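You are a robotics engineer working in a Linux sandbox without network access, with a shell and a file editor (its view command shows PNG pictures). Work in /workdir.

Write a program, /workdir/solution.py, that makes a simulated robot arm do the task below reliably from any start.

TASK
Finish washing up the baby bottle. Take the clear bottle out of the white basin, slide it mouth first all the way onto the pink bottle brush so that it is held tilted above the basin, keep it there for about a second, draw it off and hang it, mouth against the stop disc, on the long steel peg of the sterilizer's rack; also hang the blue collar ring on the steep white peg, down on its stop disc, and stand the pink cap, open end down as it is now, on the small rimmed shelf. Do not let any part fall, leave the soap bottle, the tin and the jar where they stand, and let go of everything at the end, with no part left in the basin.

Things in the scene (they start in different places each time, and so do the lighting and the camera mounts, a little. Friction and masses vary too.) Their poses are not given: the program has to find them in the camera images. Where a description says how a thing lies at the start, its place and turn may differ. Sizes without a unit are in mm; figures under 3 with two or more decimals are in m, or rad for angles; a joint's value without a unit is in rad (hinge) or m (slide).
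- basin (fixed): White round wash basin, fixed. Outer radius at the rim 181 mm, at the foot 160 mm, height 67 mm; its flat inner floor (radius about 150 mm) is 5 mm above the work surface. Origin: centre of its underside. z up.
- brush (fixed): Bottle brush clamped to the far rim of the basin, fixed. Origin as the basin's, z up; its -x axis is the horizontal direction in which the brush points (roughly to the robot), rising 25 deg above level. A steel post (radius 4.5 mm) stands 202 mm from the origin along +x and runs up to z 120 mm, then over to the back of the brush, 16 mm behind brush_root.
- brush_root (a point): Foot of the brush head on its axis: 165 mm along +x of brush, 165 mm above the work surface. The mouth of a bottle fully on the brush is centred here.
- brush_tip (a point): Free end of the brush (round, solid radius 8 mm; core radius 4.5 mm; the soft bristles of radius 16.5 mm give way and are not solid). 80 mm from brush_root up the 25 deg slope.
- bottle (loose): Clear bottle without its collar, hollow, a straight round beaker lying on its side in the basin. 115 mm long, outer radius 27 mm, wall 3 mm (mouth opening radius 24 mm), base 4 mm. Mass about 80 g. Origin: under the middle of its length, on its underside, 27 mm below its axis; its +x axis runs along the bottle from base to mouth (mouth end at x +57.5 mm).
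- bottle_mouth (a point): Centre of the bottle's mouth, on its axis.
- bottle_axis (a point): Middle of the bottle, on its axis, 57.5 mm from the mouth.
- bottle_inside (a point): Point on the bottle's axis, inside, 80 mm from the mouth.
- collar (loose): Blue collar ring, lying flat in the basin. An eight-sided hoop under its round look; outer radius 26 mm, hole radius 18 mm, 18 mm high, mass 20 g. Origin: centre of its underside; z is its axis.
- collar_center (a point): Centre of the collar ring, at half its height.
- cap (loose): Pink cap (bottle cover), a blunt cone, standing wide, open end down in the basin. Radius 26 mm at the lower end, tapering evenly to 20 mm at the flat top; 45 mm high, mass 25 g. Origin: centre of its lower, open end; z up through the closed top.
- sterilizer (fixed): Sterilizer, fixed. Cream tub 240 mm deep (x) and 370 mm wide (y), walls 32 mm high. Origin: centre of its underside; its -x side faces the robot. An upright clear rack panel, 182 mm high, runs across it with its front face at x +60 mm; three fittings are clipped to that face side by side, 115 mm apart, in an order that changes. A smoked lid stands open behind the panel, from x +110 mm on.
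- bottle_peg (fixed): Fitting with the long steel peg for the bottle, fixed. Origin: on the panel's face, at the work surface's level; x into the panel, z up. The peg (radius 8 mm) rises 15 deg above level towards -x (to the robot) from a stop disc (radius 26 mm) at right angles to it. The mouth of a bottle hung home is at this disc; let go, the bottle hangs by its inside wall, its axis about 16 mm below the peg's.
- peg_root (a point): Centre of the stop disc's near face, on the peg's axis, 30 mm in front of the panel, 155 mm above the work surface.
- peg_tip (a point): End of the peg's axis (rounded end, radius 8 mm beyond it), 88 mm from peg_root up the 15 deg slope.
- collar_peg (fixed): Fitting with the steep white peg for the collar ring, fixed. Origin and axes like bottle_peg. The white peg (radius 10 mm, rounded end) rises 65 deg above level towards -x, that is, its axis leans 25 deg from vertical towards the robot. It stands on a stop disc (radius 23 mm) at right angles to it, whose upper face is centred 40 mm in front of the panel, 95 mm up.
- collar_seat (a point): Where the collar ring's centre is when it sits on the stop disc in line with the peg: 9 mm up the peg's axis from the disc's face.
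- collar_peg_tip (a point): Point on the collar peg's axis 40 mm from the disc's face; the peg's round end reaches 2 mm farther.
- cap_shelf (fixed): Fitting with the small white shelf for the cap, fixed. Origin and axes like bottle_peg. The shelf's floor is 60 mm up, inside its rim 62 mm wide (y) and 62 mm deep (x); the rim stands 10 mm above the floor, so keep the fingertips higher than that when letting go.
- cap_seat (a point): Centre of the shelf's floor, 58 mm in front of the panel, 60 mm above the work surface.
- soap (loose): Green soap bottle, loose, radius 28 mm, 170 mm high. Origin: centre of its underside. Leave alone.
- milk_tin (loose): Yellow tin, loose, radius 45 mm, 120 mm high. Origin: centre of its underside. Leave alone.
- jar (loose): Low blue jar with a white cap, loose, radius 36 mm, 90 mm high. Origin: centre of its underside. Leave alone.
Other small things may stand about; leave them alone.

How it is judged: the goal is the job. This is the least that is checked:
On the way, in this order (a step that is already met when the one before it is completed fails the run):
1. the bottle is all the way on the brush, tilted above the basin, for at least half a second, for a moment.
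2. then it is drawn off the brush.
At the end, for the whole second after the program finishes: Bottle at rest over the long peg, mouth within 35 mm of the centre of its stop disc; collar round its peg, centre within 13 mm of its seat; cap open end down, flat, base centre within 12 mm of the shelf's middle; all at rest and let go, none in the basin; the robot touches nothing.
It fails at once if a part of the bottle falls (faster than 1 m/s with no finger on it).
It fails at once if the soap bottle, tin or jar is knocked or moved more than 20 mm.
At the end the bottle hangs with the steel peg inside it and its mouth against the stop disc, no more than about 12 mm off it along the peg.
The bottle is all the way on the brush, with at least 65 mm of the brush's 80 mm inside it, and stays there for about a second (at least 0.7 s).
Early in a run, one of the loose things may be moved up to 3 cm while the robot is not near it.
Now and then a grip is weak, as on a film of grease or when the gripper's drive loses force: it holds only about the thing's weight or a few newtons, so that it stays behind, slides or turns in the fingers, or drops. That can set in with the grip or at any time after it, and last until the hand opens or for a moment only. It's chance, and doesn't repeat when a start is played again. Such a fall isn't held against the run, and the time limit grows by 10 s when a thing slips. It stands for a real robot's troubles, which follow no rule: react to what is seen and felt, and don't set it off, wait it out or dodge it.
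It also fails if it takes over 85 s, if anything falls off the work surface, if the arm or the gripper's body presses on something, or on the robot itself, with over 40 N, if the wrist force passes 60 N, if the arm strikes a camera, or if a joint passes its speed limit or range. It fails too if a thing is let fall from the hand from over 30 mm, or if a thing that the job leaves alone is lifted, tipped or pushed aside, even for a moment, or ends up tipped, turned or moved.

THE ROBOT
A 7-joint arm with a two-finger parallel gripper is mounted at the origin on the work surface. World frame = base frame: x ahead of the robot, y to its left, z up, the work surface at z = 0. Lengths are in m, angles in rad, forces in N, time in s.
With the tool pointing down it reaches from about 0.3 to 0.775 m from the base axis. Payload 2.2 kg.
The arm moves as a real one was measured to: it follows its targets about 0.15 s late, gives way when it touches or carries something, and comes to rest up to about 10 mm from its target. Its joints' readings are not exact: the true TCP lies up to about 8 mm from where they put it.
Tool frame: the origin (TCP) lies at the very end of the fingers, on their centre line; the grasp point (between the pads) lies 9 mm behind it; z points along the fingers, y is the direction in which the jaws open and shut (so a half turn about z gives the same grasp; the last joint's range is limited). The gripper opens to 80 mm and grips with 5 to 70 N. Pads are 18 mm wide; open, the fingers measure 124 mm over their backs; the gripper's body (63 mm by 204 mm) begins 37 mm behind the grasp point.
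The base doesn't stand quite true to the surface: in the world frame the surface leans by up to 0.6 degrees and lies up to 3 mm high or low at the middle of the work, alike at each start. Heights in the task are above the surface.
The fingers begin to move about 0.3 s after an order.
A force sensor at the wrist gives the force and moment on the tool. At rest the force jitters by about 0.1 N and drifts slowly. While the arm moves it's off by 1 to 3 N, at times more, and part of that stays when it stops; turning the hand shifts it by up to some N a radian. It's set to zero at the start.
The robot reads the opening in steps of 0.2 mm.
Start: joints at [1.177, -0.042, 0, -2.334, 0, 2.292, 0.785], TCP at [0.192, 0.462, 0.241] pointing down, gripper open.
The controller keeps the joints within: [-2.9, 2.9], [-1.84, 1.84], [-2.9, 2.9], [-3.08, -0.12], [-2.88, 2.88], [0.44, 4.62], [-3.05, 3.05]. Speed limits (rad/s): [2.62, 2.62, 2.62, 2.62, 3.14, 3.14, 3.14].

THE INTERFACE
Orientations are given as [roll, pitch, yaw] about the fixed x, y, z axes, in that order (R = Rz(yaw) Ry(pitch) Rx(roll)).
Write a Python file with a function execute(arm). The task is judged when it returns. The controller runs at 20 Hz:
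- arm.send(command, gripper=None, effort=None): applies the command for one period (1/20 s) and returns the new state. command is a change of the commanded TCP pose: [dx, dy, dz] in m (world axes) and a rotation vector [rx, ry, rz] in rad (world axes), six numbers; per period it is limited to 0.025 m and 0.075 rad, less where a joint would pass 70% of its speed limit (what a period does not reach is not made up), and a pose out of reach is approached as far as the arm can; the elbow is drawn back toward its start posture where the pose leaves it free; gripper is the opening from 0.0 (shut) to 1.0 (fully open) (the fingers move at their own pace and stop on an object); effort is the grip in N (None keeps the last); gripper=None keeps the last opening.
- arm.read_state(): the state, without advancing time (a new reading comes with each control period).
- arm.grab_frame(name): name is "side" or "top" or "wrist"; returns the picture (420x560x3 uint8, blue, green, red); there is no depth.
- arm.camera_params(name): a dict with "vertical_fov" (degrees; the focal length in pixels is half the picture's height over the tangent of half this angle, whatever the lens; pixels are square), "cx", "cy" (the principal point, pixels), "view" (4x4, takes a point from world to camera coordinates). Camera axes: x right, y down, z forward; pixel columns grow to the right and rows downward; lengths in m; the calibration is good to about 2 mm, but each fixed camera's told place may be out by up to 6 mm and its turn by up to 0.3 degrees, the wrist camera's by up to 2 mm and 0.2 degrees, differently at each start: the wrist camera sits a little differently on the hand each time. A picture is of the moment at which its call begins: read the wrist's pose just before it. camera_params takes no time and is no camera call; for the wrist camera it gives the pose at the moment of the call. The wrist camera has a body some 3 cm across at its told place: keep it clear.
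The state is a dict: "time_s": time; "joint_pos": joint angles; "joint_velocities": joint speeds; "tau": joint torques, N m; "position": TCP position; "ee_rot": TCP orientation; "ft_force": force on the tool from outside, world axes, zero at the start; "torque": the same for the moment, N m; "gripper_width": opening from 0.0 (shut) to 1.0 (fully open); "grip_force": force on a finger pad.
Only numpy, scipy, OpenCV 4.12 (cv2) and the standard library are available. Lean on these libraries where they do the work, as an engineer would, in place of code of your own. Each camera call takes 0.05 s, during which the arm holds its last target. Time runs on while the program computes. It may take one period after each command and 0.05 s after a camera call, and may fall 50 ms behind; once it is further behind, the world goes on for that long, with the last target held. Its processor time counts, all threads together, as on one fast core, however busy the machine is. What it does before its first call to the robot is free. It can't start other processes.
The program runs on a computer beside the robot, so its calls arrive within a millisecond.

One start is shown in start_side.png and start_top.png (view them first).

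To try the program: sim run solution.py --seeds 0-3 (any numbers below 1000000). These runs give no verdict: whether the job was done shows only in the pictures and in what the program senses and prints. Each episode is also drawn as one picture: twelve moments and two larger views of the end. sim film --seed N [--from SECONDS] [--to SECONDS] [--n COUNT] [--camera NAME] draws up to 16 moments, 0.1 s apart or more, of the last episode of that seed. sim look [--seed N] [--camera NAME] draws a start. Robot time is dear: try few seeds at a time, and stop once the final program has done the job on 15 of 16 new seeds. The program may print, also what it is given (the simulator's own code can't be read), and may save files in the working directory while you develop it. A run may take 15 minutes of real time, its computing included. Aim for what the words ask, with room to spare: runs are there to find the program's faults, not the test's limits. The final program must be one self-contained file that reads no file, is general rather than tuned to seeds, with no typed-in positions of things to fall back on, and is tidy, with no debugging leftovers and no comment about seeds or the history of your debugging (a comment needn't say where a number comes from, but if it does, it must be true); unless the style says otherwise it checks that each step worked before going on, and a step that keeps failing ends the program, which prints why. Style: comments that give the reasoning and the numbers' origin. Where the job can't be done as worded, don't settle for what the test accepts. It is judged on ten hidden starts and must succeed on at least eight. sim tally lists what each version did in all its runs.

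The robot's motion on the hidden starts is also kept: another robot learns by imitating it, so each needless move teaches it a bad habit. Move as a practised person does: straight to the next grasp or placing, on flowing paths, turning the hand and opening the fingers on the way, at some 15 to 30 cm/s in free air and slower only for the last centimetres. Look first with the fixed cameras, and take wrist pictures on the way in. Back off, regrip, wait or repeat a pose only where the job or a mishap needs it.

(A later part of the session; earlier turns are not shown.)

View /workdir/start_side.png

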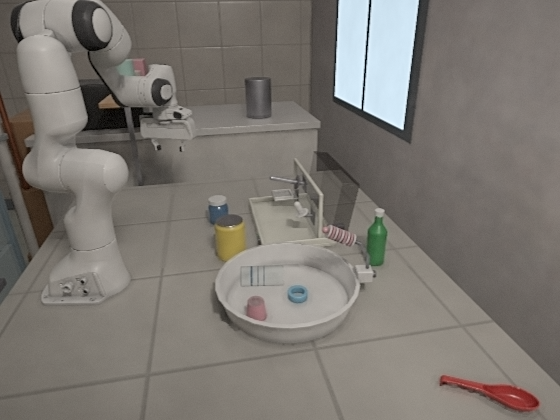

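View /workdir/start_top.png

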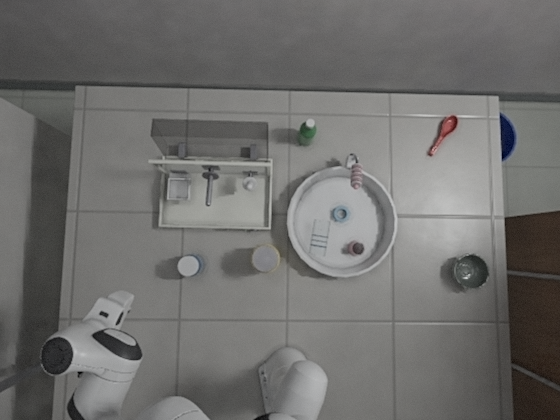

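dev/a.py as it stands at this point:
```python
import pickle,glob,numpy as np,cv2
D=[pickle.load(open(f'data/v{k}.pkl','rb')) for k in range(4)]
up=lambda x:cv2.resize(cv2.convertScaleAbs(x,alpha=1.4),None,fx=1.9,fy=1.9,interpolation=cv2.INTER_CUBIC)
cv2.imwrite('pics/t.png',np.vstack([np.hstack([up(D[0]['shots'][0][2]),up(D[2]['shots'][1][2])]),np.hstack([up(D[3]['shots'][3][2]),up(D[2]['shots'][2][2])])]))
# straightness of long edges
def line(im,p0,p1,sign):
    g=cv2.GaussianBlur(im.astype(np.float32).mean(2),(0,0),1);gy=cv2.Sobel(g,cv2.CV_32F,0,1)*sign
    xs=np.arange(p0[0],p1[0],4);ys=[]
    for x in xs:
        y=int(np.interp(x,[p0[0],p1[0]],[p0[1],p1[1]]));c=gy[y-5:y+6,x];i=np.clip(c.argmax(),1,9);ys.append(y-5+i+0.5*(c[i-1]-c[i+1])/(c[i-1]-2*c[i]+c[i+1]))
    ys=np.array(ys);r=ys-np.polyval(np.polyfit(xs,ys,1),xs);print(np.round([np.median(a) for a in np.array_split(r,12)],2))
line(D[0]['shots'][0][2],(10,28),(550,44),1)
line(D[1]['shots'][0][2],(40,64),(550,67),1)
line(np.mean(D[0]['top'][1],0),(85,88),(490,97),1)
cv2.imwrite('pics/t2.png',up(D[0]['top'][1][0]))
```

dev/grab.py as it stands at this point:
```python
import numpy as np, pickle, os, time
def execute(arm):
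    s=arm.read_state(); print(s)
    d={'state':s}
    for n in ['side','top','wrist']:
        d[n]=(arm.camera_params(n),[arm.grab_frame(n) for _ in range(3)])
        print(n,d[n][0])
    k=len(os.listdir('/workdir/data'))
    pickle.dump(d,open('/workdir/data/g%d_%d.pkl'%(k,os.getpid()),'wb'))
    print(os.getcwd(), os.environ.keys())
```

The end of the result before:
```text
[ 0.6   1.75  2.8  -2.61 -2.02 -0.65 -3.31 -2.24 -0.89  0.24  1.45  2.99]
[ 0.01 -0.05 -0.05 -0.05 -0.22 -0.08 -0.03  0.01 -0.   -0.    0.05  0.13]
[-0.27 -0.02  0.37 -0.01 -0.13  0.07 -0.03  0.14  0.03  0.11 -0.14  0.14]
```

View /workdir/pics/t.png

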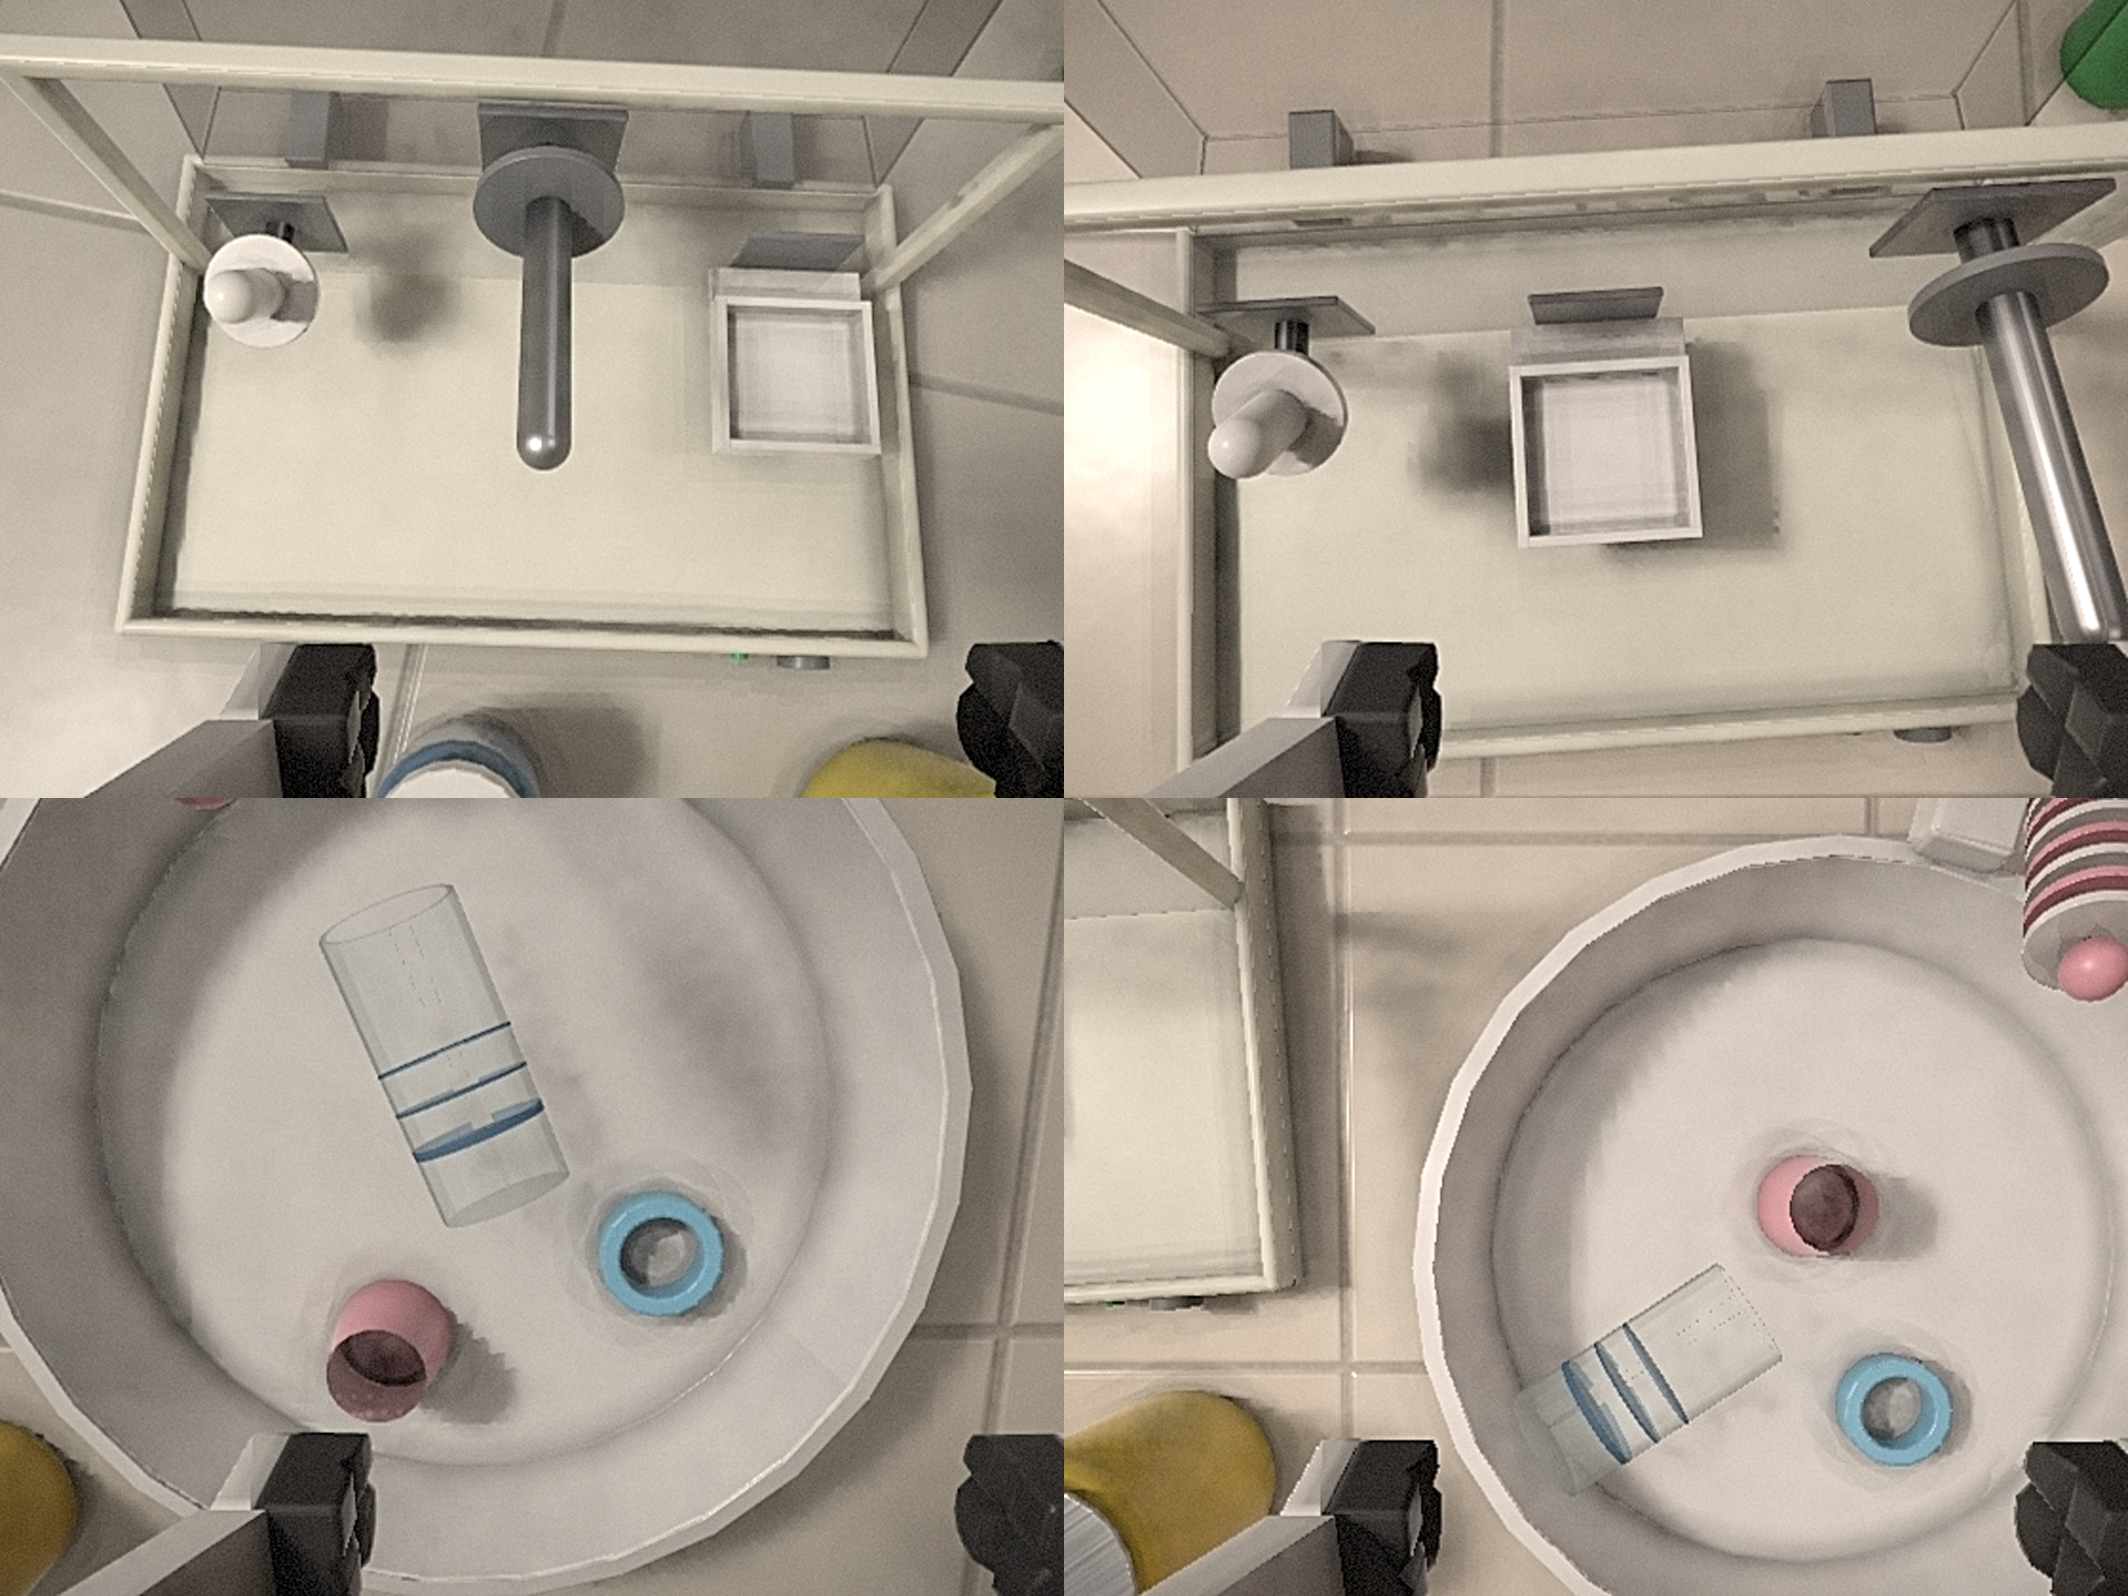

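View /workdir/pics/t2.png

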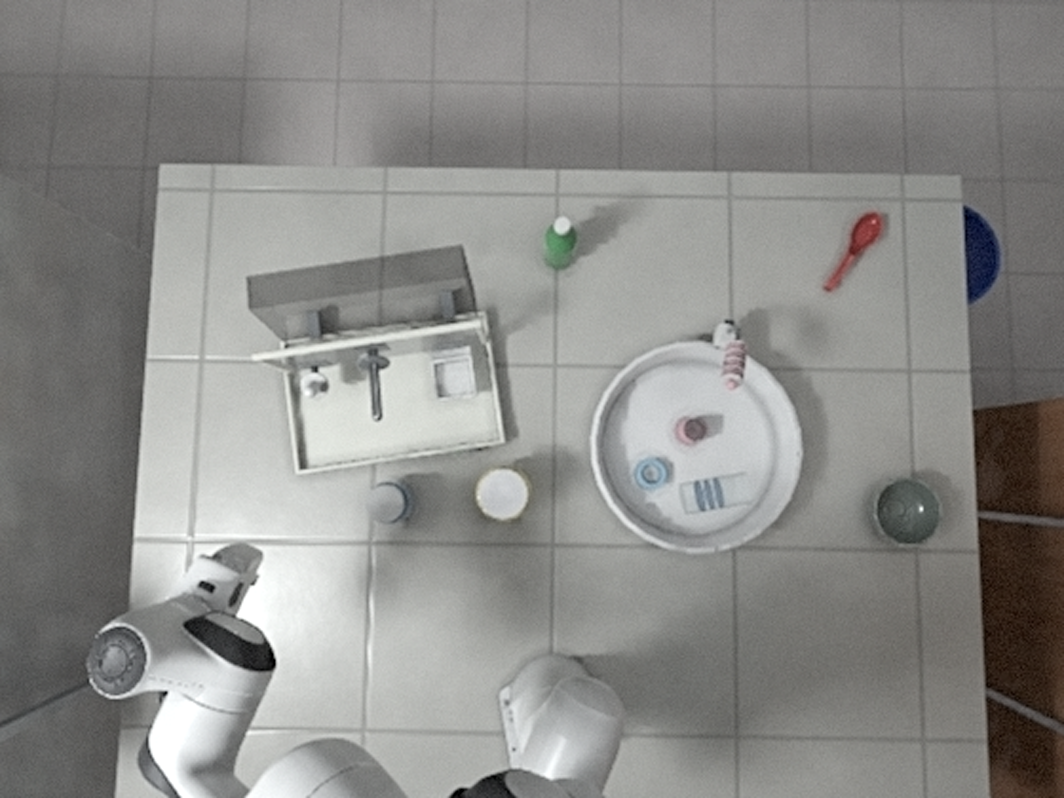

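```bash
cd /workdir; cat > dev/a.py <<'E'
import pickle,glob,numpy as np,cv2
from scipy.spatial.transform import Rotation as R
np.set_printoptions(precision=4,suppress=True,linewidth=200)
DH=[(0,.333,0),(0,0,-np.pi/2),(0,.316,np.pi/2),(.0825,0,np.pi/2),(-.0825,.384,-np.pi/2),(0,0,np.pi/2),(.088,0,np.pi/2)]
def fk(q):
    T=np.eye(4);Z=[];O=[]
    for (a,d,al),t in zip(DH,q):
        ca,sa,c,s=np.cos(al),np.sin(al),np.cos(t),np.sin(t)
        T=T@np.array([[c,-s,0,a],[s*ca,c*ca,-sa,-sa*d],[s*sa,c*sa,ca,ca*d],[0,0,0,1]]);Z.append(T[:3,2]);O.append(T[:3,3])
    return T,np.array(Z),np.array(O)
for k in range(4):
    d=pickle.load(open(f'data/v{k}.pkl','rb'));A=[];b=[]
    qd=np.array([s['joint_velocities'] for _,_,s in d['log']]);qdd=np.gradient(qd,.05,axis=0)
    for i,(p,q,s) in enumerate(d['log']):
        T,Z,O=fk(s['joint_pos']);Rm=R.from_euler('xyz',s['ee_rot'])
        if k==0 and i%50==0: print(T[:3,:3].T@(s['position']-T[:3,3]),R.from_matrix(T[:3,:3].T@Rm.as_matrix()).as_rotvec(),s['joint_pos'])
        J=np.vstack([np.cross(Z,s['position']-O).T,Z.T*.3]);e=np.r_[p-s['position'],.3*(R.from_quat(q)*Rm.inv()).as_rotvec()]
        A.append(np.hstack([J*qd[i],J*np.tanh(qd[i]/.02),J*qdd[i]]));b.append(e)
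    A=np.vstack(A);b=np.hstack(b)
    for n in (7,14,21):
        x=np.linalg.lstsq(A[:,:n],b,rcond=None)[0];print(x,np.std((A[:,:n]@x-b).reshape(-1,6),0))
E
python3 dev/a.py
```

```text
[-0.     -0.      0.2192] [ 0.     -0.     -0.7854] [ 1.1769 -0.0427  0.0001 -2.3362  0.      2.2921  0.7854]
[-0.     -0.      0.2192] [ 0.     -0.     -0.7854] [ 0.4496 -0.308   0.0668 -2.6469 -0.6145  2.827   1.6621]
[-0.     -0.      0.2192] [ 0.     -0.     -0.7854] [ 0.1646 -0.2581 -0.3559 -2.532  -0.0946  2.6217  0.6848]
[0.1426 0.2296 0.1391 0.2347 0.1994 0.2446 0.2036] [0.0047 0.0036 0.0033 0.0028 0.0035 0.0034]
[0.1329 0.1949 0.115  0.2158 0.1344 0.2173 0.1644 0.0029 0.0115 0.0031 0.0056 0.0295 0.0079 0.0297] [0.0043 0.0032 0.0034 0.003  0.003  0.0029]
[0.1415 0.1971 0.1116 0.2129 0.1339 0.2187 0.1625 0.0012 0.0112 0.0015 0.0072 0.0272 0.0091 0.0267 0.0094 0.0196 0.0094 0.0161 0.0032 0.0073 0.0076] [0.0031 0.0018 0.0024 0.0026 0.0025 0.0024]
[0.1427 0.2299 0.139  0.2347 0.1993 0.2452 0.2034] [0.0048 0.0036 0.0032 0.0029 0.0035 0.0034]
[0.1333 0.1977 0.1145 0.2173 0.1348 0.218  0.1641 0.0029 0.0107 0.0031 0.0052 0.0293 0.0081 0.0298] [0.0044 0.0032 0.0034 0.003  0.003  0.0029]
[0.1419 0.2007 0.1116 0.2141 0.134  0.2196 0.162  0.0011 0.0101 0.0013 0.0069 0.0274 0.0092 0.027  0.0097 0.0198 0.0094 0.0163 0.0031 0.0072 0.0076] [0.0032 0.0017 0.0024 0.0026 0.0026 0.0023]
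[0.1425 0.2293 0.1395 0.2344 0.1995 0.2446 0.2038] [0.0047 0.0036 0.0032 0.0029 0.0035 0.0034]
[0.1326 0.199  0.1144 0.219  0.1331 0.2171 0.1632 0.003  0.0102 0.0032 0.0047 0.0303 0.0081 0.0309] [0.0044 0.0032 0.0034 0.0031 0.003  0.0029]
[0.1413 0.2014 0.1114 0.2157 0.1327 0.2181 0.1613 0.0012 0.0098 0.0015 0.0065 0.0281 0.0095 0.0279 0.0094 0.0198 0.0094 0.0163 0.0029 0.0067 0.0075] [0.0032 0.0018 0.0023 0.0027 0.0026 0.0024]
[0.1427 0.2302 0.1394 0.2351 0.1998 0.2457 0.2038] [0.0047 0.0035 0.0032 0.0028 0.0035 0.0034]
[0.1329 0.1963 0.1146 0.2168 0.135  0.2176 0.1646 0.003  0.0113 0.0031 0.0056 0.0295 0.0083 0.0298] [0.0044 0.0032 0.0033 0.003  0.003  0.0028]
[0.1414 0.1993 0.1111 0.214  0.1341 0.2193 0.1624 0.0013 0.0107 0.0015 0.0071 0.0274 0.0095 0.0269 0.0095 0.0199 0.0092 0.0163 0.0031 0.0069 0.0075] [0.0031 0.0017 0.0023 0.0026 0.0025 0.0023]
```

```bash
cd /workdir; cat > dev/grab.py <<'E'
import numpy as np, pickle, os, time
def execute(arm):
    d={'state':arm.read_state(),'shots':[]}
    for n in ['side','top']:
        d[n]=(arm.camera_params(n),[arm.grab_frame(n) for _ in range(2)])
    pickle.dump(d,open('/workdir/data/last.pkl','wb'))
E
for s in $(seq 4 27); do sim run dev/grab.py --seeds $s >/dev/null; mv data/last.pkl data/v$s.pkl; done; ls data
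cat > dev/p1.py <<'E'
import math
from collections import namedtuple

import cv2
import numpy as np
from scipy.ndimage import gaussian_filter1d
from scipy.spatial.transform import Rotation

MM = 0.001
X, Y, Z = np.eye(3)


# ---------------------------------------------------------------- geometry

def frame(position=(0, 0, 0), rotvec=(0, 0, 0)):
    """4x4 transform from a position and a rotation vector."""
    T = np.eye(4)
    T[:3, :3] = cv2.Rodrigues(np.array(rotvec, float))[0]
    T[:3, 3] = position
    return T


def apply(T, points):
    return points @ T[:3, :3].T + T[:3, 3]


def ring(radius, z, n=40):
    """Circle about the z axis; sizes in mm, result in m."""
    a = np.arange(n) * 2 * np.pi / n
    return np.c_[radius * np.cos(a), radius * np.sin(a), np.full(n, z)] * MM


def lathe(*profile):
    """Points on a body of revolution about z, given by (radius, z) pairs in mm."""
    return np.vstack([ring(r, z) for r, z in profile])


def dome(radius, z):
    """Profile of a half ball that rises from height z."""
    return [(radius * math.cos(a), z + radius * math.sin(a)) for a in np.radians([0, 20, 40, 60, 80])]


def rectangle(x0, x1, y0, y1, z):
    return np.array([[x0, y0, z], [x1, y0, z], [x1, y1, z], [x0, y1, z]]) * MM


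def box(x0, x1, y0, y1, z0, z1):
    return np.vstack([rectangle(x0, x1, y0, y1, z) for z in (z0, z1)])


def leaning(position, rise):
    """Frame at a position (mm) whose z axis points along -x, rising by an angle (deg)."""
    return frame(np.array(position) * MM, Y * math.radians(rise - 90))


# Fittings in their own frames; z runs from the stop disc, or the brush's root, to the free end.
BRUSH = leaning((165, 0, 165), 25)
PANEL_X = 60
SLOT_Y = (-115, 0, 115)
FITTING = {"bottle": leaning((PANEL_X - 30, 0, 155), 15),
           "collar": leaning((PANEL_X - 40, 0, 95), 65),
           "cap": leaning((PANEL_X - 58, 0, 60), 90)}

# ------------------------------------------------------------------ vision

# Colour contrasts on log(B, G, R), which light and shade hardly change.
BRIGHT = np.array([1, 1, 1], np.float32) / 3
PINK = np.array([0, -1, 1], np.float32)
BLUE = np.array([1, 0, -1], np.float32)
LOG = np.log(np.arange(256, dtype=np.float32) + 12)

# An outline is the silhouette of a convex set of points. `colour` is the contrast that is higher
# inside it than outside; None accepts an edge of any kind.
Outline = namedtuple("Outline", "points colour", defaults=[None])


class View:
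    """A picture with its camera's pose."""

    def __init__(self, params, picture):
        self.T = np.array(params["view"])
        self.eye = np.linalg.inv(self.T)[:3, 3]
        self.focal = picture.shape[0] / 2 / math.tan(math.radians(params["vertical_fov"]) / 2)
        self.centre = np.array([params["cx"], params["cy"]])
        self.log = cv2.GaussianBlur(cv2.LUT(picture, LOG), (0, 0), 0.8)
        self.usable = np.zeros(picture.shape[:2], np.uint8)
        self.usable[3:-3, 3:-3] = 1

    def project(self, points):
        c = apply(self.T, points)
        return c[..., :2] / np.maximum(c[..., 2:], 0.01) * self.focal + self.centre

    def hide(self, points, margin=5):
        """Leave out the pixels that a convex body covers."""
        hull = cv2.convexHull(self.project(points).astype(np.int32))
        cv2.fillConvexPoly(self.usable, hull, 0)
        cv2.polylines(self.usable, [hull], True, 0, 2 * margin)

    def read(self, image, pixels, mode=cv2.INTER_LINEAR):
        return cv2.remap(image, pixels.astype(np.float32), None, mode)

    def trace(self, model, pose, spacing=5.0):
        """Points along the model's outlines: world place, pixel, outward normal, colour."""
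        found = []
        for points, colour in model:
            world = apply(pose, points)
            pixels = self.project(world)
            corners = cv2.convexHull(pixels.astype(np.float32), returnPoints=False)[:, 0]
            corners = np.r_[corners, corners[0]]
            sides = np.diff(pixels[corners], axis=0)
            lengths = np.hypot(*sides.T) + 1e-9
            run = np.r_[0, np.cumsum(lengths)]
            n = int(np.clip(run[-1] / spacing, 12, 160))
            at = (np.arange(n) + 0.5) * run[-1] / n
            i = np.searchsorted(run, at) - 1
            share = ((at - run[i]) / lengths[i])[:, None]
            found.append(np.c_[world[corners[i]] * (1 - share) + world[corners[i + 1]] * share,
                               sides[i, ::-1] * (1, -1) / lengths[i, None],
                               np.tile(np.zeros(3) if colour is None else colour, (n, 1))])
        world, normals, colours = np.split(np.vstack(found), (3, 5), axis=1)
        pixels = self.project(world)
        seen = self.read(self.usable, pixels[None], cv2.INTER_NEAREST)[0] > 0
        return world[seen], pixels[seen], normals[seen], colours[seen].astype(np.float32)

    def edges(self, pixels, normals, colours, reach):
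        """Edge strength at whole-pixel steps from -reach to reach along each normal."""
        steps = np.arange(-reach - 1, reach + 2)
        at = pixels[:, None] + steps[:, None] * normals[:, None]
        profile = self.read(self.log, at)
        fall = (profile[:, :-2] - profile[:, 2:]) / 2
        strength = np.where(colours.any(1)[:, None], np.einsum("nsc,nc->ns", fall, colours),
                            np.sqrt(np.einsum("nsc,nsc->ns", fall, fall) / 3))
        return np.maximum(strength, 0) * self.read(self.usable, at[:, 1:-1], cv2.INTER_NEAREST)

    def sensitivity(self, world, pixels, normals):
        """Pixels that an outline point moves along its normal per metre of world shift."""
        off_axis = np.sum(normals * (pixels - self.centre), axis=1)
        return np.c_[normals * self.focal, -off_axis] @ self.T[:3, :3] / apply(self.T, world)[:, 2:]


FAINT = 0.012


def slide(view, model, pose, span, step=1.5 * MM):
    """Shift a pose across the line of sight to where its outlines meet the most edge."""
    world, pixels, normals, colours = view.trace(model, pose, spacing=8.0)
    if len(world) < 10:
        return pose, 0.0
    grid = np.arange(-span, span + step / 2, step)
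    shifts = np.stack(np.meshgrid(grid, grid, [0]), -1).reshape(-1, 3)
    moves = np.rint((shifts @ view.sensitivity(world, pixels, normals).T)).astype(int)
    reach = int(np.abs(moves).max()) + 1
    strength = view.edges(pixels, normals, colours, reach)
    strength = cv2.blur(strength / (strength + 2 * FAINT), (3, 1))
    scores = strength[np.arange(len(world)), moves + reach].mean(1)
    return frame(shifts[scores.argmax()]) @ pose, scores.max()


def fit(views, model, pose, sigma, reaches=(7, 5, 3, 3, 2), prior=None):
    prior = pose if prior is None else prior
    stiffness = 1 / np.square(sigma)
    support = 0.0
    for reach in reaches:
        rows, misses, weights = [], [], []
        for view in views:
            world, pixels, normals, colours = view.trace(model, pose)
            if len(world) < 8:
                continue
            strength = view.edges(pixels, normals, colours, reach + 1)
            left, mid, right = strength[:, :-2], strength[:, 1:-1], strength[:, 2:]
            steps = np.arange(-reach, reach + 1)
            peaks = np.where((mid > left) & (mid >= right), mid, 0)
            best = np.arange(len(world)), np.argmax(peaks * np.exp(-(steps / reach) ** 2), axis=1)
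            bend = np.minimum(left[best] - 2 * mid[best] + right[best], -1e-6)
            miss = steps[best[1]] + np.clip((left[best] - right[best]) / (2 * bend), -0.5, 0.5)
            gain = view.sensitivity(world, pixels, normals)
            rows.append(np.c_[gain, np.cross(world - pose[:3, 3], gain)])
            misses.append(miss)
            weights.append(np.clip(peaks[best] / FAINT - 0.5, 0, 1))
        if not rows:
            return prior, 0.0
        J, miss, weight = np.vstack(rows), np.hstack(misses), np.hstack(weights)
        back = np.r_[prior[:3, 3] - pose[:3, 3], cv2.Rodrigues(prior[:3, :3] @ pose[:3, :3].T)[0][:, 0]]
        step = np.zeros(6)
        for scale in (reach, reach / 2, reach / 3):
            w = 0.2 * weight / (1 + ((miss - J @ step) / scale) ** 2) ** 2
            step = np.linalg.solve(J.T @ (w[:, None] * J) + np.diag(stiffness), J.T @ (w * miss) + stiffness * back)
        pose = frame(pose[:3, 3] + step[:3], step[3:]) @ frame(-pose[:3, 3]) @ pose
        support = np.mean(weight * (np.abs(miss - J @ step) < 1.5))
    return pose, support


def sweep(view, model, centre, span, yaws, cell=3 * MM):
    """Search every place within `span` of `centre`, and each yaw, for a thing that stands level."""
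    pad = int(max(np.hypot(*o.points[:, :2].T).max() for o in model) / cell) + 2
    nx, ny = (2 * int(s / cell) + 1 for s in span)
    xs = centre[0] + (np.arange(-pad, nx + pad) - nx // 2) * cell
    ys = centre[1] + (np.arange(-pad, ny + pad) - ny // 2) * cell
    above = View.__new__(View)
    maps = {}
    pts=[]
    for k,(points, colour) in enumerate(model):
        z = points[0, 2]
        plane = view.read(view.log, view.project(np.stack(np.meshgrid(xs, ys, [z], indexing="ij"), -1)[:, :, 0]))
        plane = cv2.transform(plane, (BRIGHT if colour is None else colour)[None])
        gx, gy = np.gradient(cv2.GaussianBlur(plane,(0,0),0.6))
        maps[k]=gx,gy
        sides=np.roll(points,-1,0)-points
        for p,s in zip(points,sides):
            n=max(1,int(np.linalg.norm(s)/(5*cell)))
            for u in (np.arange(n)+.5)/n: pts.append((k,p+u*s,math.atan2(-s[0],s[1])))
    cache={}
    best=(-1,None)
    for yaw in yaws:
        total=np.zeros((nx,ny),np.float32)
        c,s=math.cos(yaw),math.sin(yaw)
        for k,p,a in pts:
            b=round((a+yaw)*12/np.pi)%24
            if (k,b) not in cache:
                gx,gy=maps[k];t=b*np.pi/12
                f=-(gx*math.cos(t)+gy*math.sin(t))
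                f=np.abs(f) if model[k].colour is None else np.maximum(f,0)
                cache[k,b]=f/(f+2*FAINT)
            i,j=pad+round((c*p[0]-s*p[1])/cell),pad+round((s*p[0]+c*p[1])/cell)
            total+=cache[k,b][i:i+nx,j:j+ny]
        i,j=np.unravel_index(total.argmax(),total.shape)
        if total[i,j]/len(pts)>best[0]: best=total[i,j]/len(pts),frame((xs[pad+i],ys[pad+j],0),Z*yaw)
    return best[1],best[0]

BASIN=[Outline(ring(180,67,72),BRIGHT),Outline(ring(174,67,72),-BRIGHT)]
TUB=[Outline(rectangle(-120,120,-185,185,32),BRIGHT),Outline(rectangle(-114,114,-179,179,32),-BRIGHT),Outline(rectangle(58,68,-180,180,182),BRIGHT)]
FIT_MODEL={"bottle":[Outline(lathe((8,0),*dome(8,88))),Outline(lathe((26,0),(26,-4)))],
 "collar":[Outline(lathe((10,0),*dome(10,32))),Outline(lathe((23,0),(23,-4)))],
 "cap":[Outline(rectangle(-31,31,-31,31,10),-BRIGHT),Outline(rectangle(-34,34,-34,34,10),BRIGHT)]}
def fitting(name,y): return frame((0,y*MM,0))@FITTING[name]
def placed(model,T): return [Outline(apply(T,o.points),o.colour) for o in model]
E
cat > dev/util.py <<'E'
import pickle,numpy as np,cv2
np.set_printoptions(precision=4,suppress=True,linewidth=200)
def load(k): return pickle.load(open(f'/workdir/data/v{k}.pkl','rb'))
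def overlay(view,img,items,s=2,crop=None,gain=1.3):
    im=cv2.resize(cv2.convertScaleAbs(img,alpha=gain),None,fx=s,fy=s,interpolation=cv2.INTER_CUBIC)
    for model,pose in items:
        _,px,n,_=view.trace(model,pose,3.0)
        for p,nn in zip(px,n):
            q=((p+.5)*s-.5); cv2.circle(im,tuple(np.rint(q).astype(int).tolist()),1 if s>2 else 0,(0,0,255),-1)
    if crop: im=im[int(crop[1]*s):int(crop[3]*s),int(crop[0]*s):int(crop[2]*s)]
    return im
def sheet(ims,n,f='/workdir/pics/t.png'):
    ims=list(ims)
    while len(ims)%n: ims.append(np.zeros_like(ims[0]))
    cv2.imwrite(f,np.vstack([np.hstack(ims[i:i+n]) for i in range(0,len(ims),n)]))
E
cat > dev/a.py <<'E'
from p1 import *
from util import *
import time
ims=[];res={}
for k in range(28):
    d=load(k);img=np.mean(d['top'][1],0).astype(np.uint8);v=View(d['top'][0],img)
    t=time.time()
    B,sb=sweep(v,BASIN,(0.55,0),(0.25,0.55),[0])
    S,ss=sweep(v,TUB,(0.6,0),(0.25,0.55),np.radians(np.arange(-36,37,1.5)))
    sg=[.01,.01,1e-5,1e-5,1e-5,.05]
    B,fb=fit([v],BASIN,B,sg,(2,2));S,fs=fit([v],TUB,S,sg,(2,2))
    sc=np.array([[slide(v,placed(FIT_MODEL[n],fitting(n,y)),S,.003)[1] for y in SLOT_Y] for n in FITTING])
    import itertools
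    ps=sorted([(sum(sc[i,p[i]] for i in range(3)),p) for p in itertools.permutations(range(3))])[::-1]
    order=ps[0][1]
    print(k,B[:2,3],S[:2,3],'%.2f'%np.arctan2(S[1,0],S[0,0]),'%.2f %.2f %.2f %.2f t %.2f'%(sb,ss,fb,fs,time.time()-t),order,'%.2f %.2f'%(ps[0][0],ps[1][0]))
    res[k]=B,S,order
    ims.append(overlay(v,img,[(BASIN,B),(TUB,S)]+[(FIT_MODEL[n],S@fitting(n,SLOT_Y[o])) for n,o in zip(FITTING,order)],2,(115,120,435,290)))
sheet(ims[:24],3);pickle.dump(res,open('/workdir/data/res.pkl','wb'))
E
python3 dev/a.py
```

View /workdir/pics/t.png

```text
g0_1045.pkl
v0.pkl
v1.pkl
v10.pkl
v11.pkl
v12.pkl
v13.pkl
v14.pkl
v15.pkl
v16.pkl
v17.pkl
v18.pkl
v19.pkl
v2.pkl
v20.pkl
v21.pkl
v22.pkl
v23.pkl
v24.pkl
v25.pkl
v26.pkl
v27.pkl
v3.pkl
v4.pkl
v5.pkl
v6.pkl
v7.pkl
v8.pkl
v9.pkl
0 [ 0.4335 -0.2359] [0.5255 0.2951] 0.16 0.53 0.55 0.71 0.81 t 0.42 (1, 2, 0) 1.72 1.42
1 [ 0.5412 -0.1189] [0.5024 0.2668] 0.20 0.47 0.58 0.62 0.82 t 0.44 (2, 0, 1) 1.62 1.30
2 [ 0.4863 -0.2244] [0.5839 0.2192] 0.06 0.53 0.48 0.69 0.72 t 0.43 (0, 2, 1) 1.77 1.56
3 [ 0.5114 -0.1241] [0.5463 0.2925] 0.26 0.53 0.57 0.76 0.84 t 0.40 (0, 2, 1) 1.77 1.59
4 [ 0.5178 -0.1268] [0.4717 0.3478] 0.19 0.50 0.53 0.67 0.79 t 0.40 (1, 0, 2) 1.56 1.41
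5 [ 0.5037 -0.1012] [0.5183 0.3186] 0.18 0.54 0.50 0.69 0.77 t 0.38 (0, 2, 1) 1.74 1.47
6 [ 0.4924 -0.2149] [0.5017 0.2193] 0.22 0.47 0.54 0.70 0.86 t 0.38 (0, 1, 2) 1.65 1.35
7 [ 0.433  -0.2728] [0.5877 0.1723] -0.03 0.50 0.56 0.61 0.88 t 0.35 (2, 0, 1) 1.69 1.44
8 [ 0.4571 -0.2516] [0.5323 0.2388] -0.04 0.53 0.63 0.74 0.89 t 0.37 (0, 2, 1) 1.52 1.29
9 [ 0.514  -0.1824] [0.5219 0.3244] 0.26 0.50 0.49 0.68 0.75 t 0.34 (1, 0, 2) 1.60 1.42
10 [ 0.5234 -0.1678] [0.5017 0.317 ] 0.13 0.48 0.57 0.66 0.83 t 0.27 (2, 1, 0) 1.51 1.20
11 [ 0.5038 -0.1193] [0.5417 0.3042] 0.16 0.51 0.55 0.69 0.79 t 0.27 (0, 1, 2) 1.60 1.36
12 [ 0.445  -0.2706] [0.4956 0.1628] -0.03 0.48 0.55 0.69 0.81 t 0.27 (2, 0, 1) 1.59 1.26
13 [ 0.5387 -0.1961] [0.5355 0.3399] 0.21 0.51 0.51 0.71 0.76 t 0.27 (1, 0, 2) 1.63 1.46
14 [ 0.489  -0.2234] [0.6017 0.2699] 0.19 0.49 0.51 0.70 0.71 t 0.27 (0, 1, 2) 1.68 1.43
15 [ 0.5011 -0.1157] [0.5785 0.2986] 0.22 0.50 0.53 0.80 0.80 t 0.26 (0, 2, 1) 1.59 1.35
16 [ 0.4558 -0.2955] [0.5222 0.318 ] -0.00 0.46 0.62 0.63 0.89 t 0.27 (0, 1, 2) 1.65 1.38
17 [ 0.4243 -0.2761] [0.5377 0.2183] 0.24 0.48 0.51 0.64 0.78 t 0.27 (2, 0, 1) 1.49 1.23
18 [ 0.4679 -0.2645] [0.5157 0.1989] 0.27 0.50 0.54 0.63 0.86 t 0.27 (2, 1, 0) 1.62 1.32
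19 [ 0.4328 -0.3018] [0.4796 0.1559] 0.23 0.40 0.52 0.44 0.85 t 0.27 (0, 1, 2) 1.53 1.27
20 [ 0.4628 -0.2559] [0.5137 0.2347] 0.20 0.50 0.62 0.77 0.90 t 0.27 (2, 0, 1) 1.52 1.23
21 [ 0.4282 -0.2999] [0.4693 0.285 ] 0.23 0.51 0.57 0.65 0.85 t 0.27 (0, 2, 1) 1.57 1.49
22 [ 0.5205 -0.2321] [0.5231 0.2315] 0.18 0.52 0.60 0.66 0.91 t 0.27 (0, 1, 2) 1.72 1.45
23 [ 0.4854 -0.2706] [0.5145 0.2965] 0.27 0.47 0.55 0.69 0.81 t 0.27 (2, 1, 0) 1.67 1.42
24 [ 0.5417 -0.1609] [0.54   0.2872] -0.03 0.50 0.48 0.59 0.71 t 0.27 (1, 0, 2) 1.68 1.46
25 [ 0.5341 -0.1416] [0.5079 0.3301] 0.13 0.45 0.58 0.66 0.84 t 0.28 (1, 2, 0) 1.67 1.33
26 [ 0.5058 -0.1419] [0.4935 0.2902] 0.28 0.48 0.58 0.65 0.88 t 0.28 (1, 0, 2) 1.69 1.48
27 [ 0.5149 -0.1341] [0.4998 0.2585] 0.22 0.50 0.58 0.75 0.84 t 0.28 (2, 1, 0) 1.69 1.38
```

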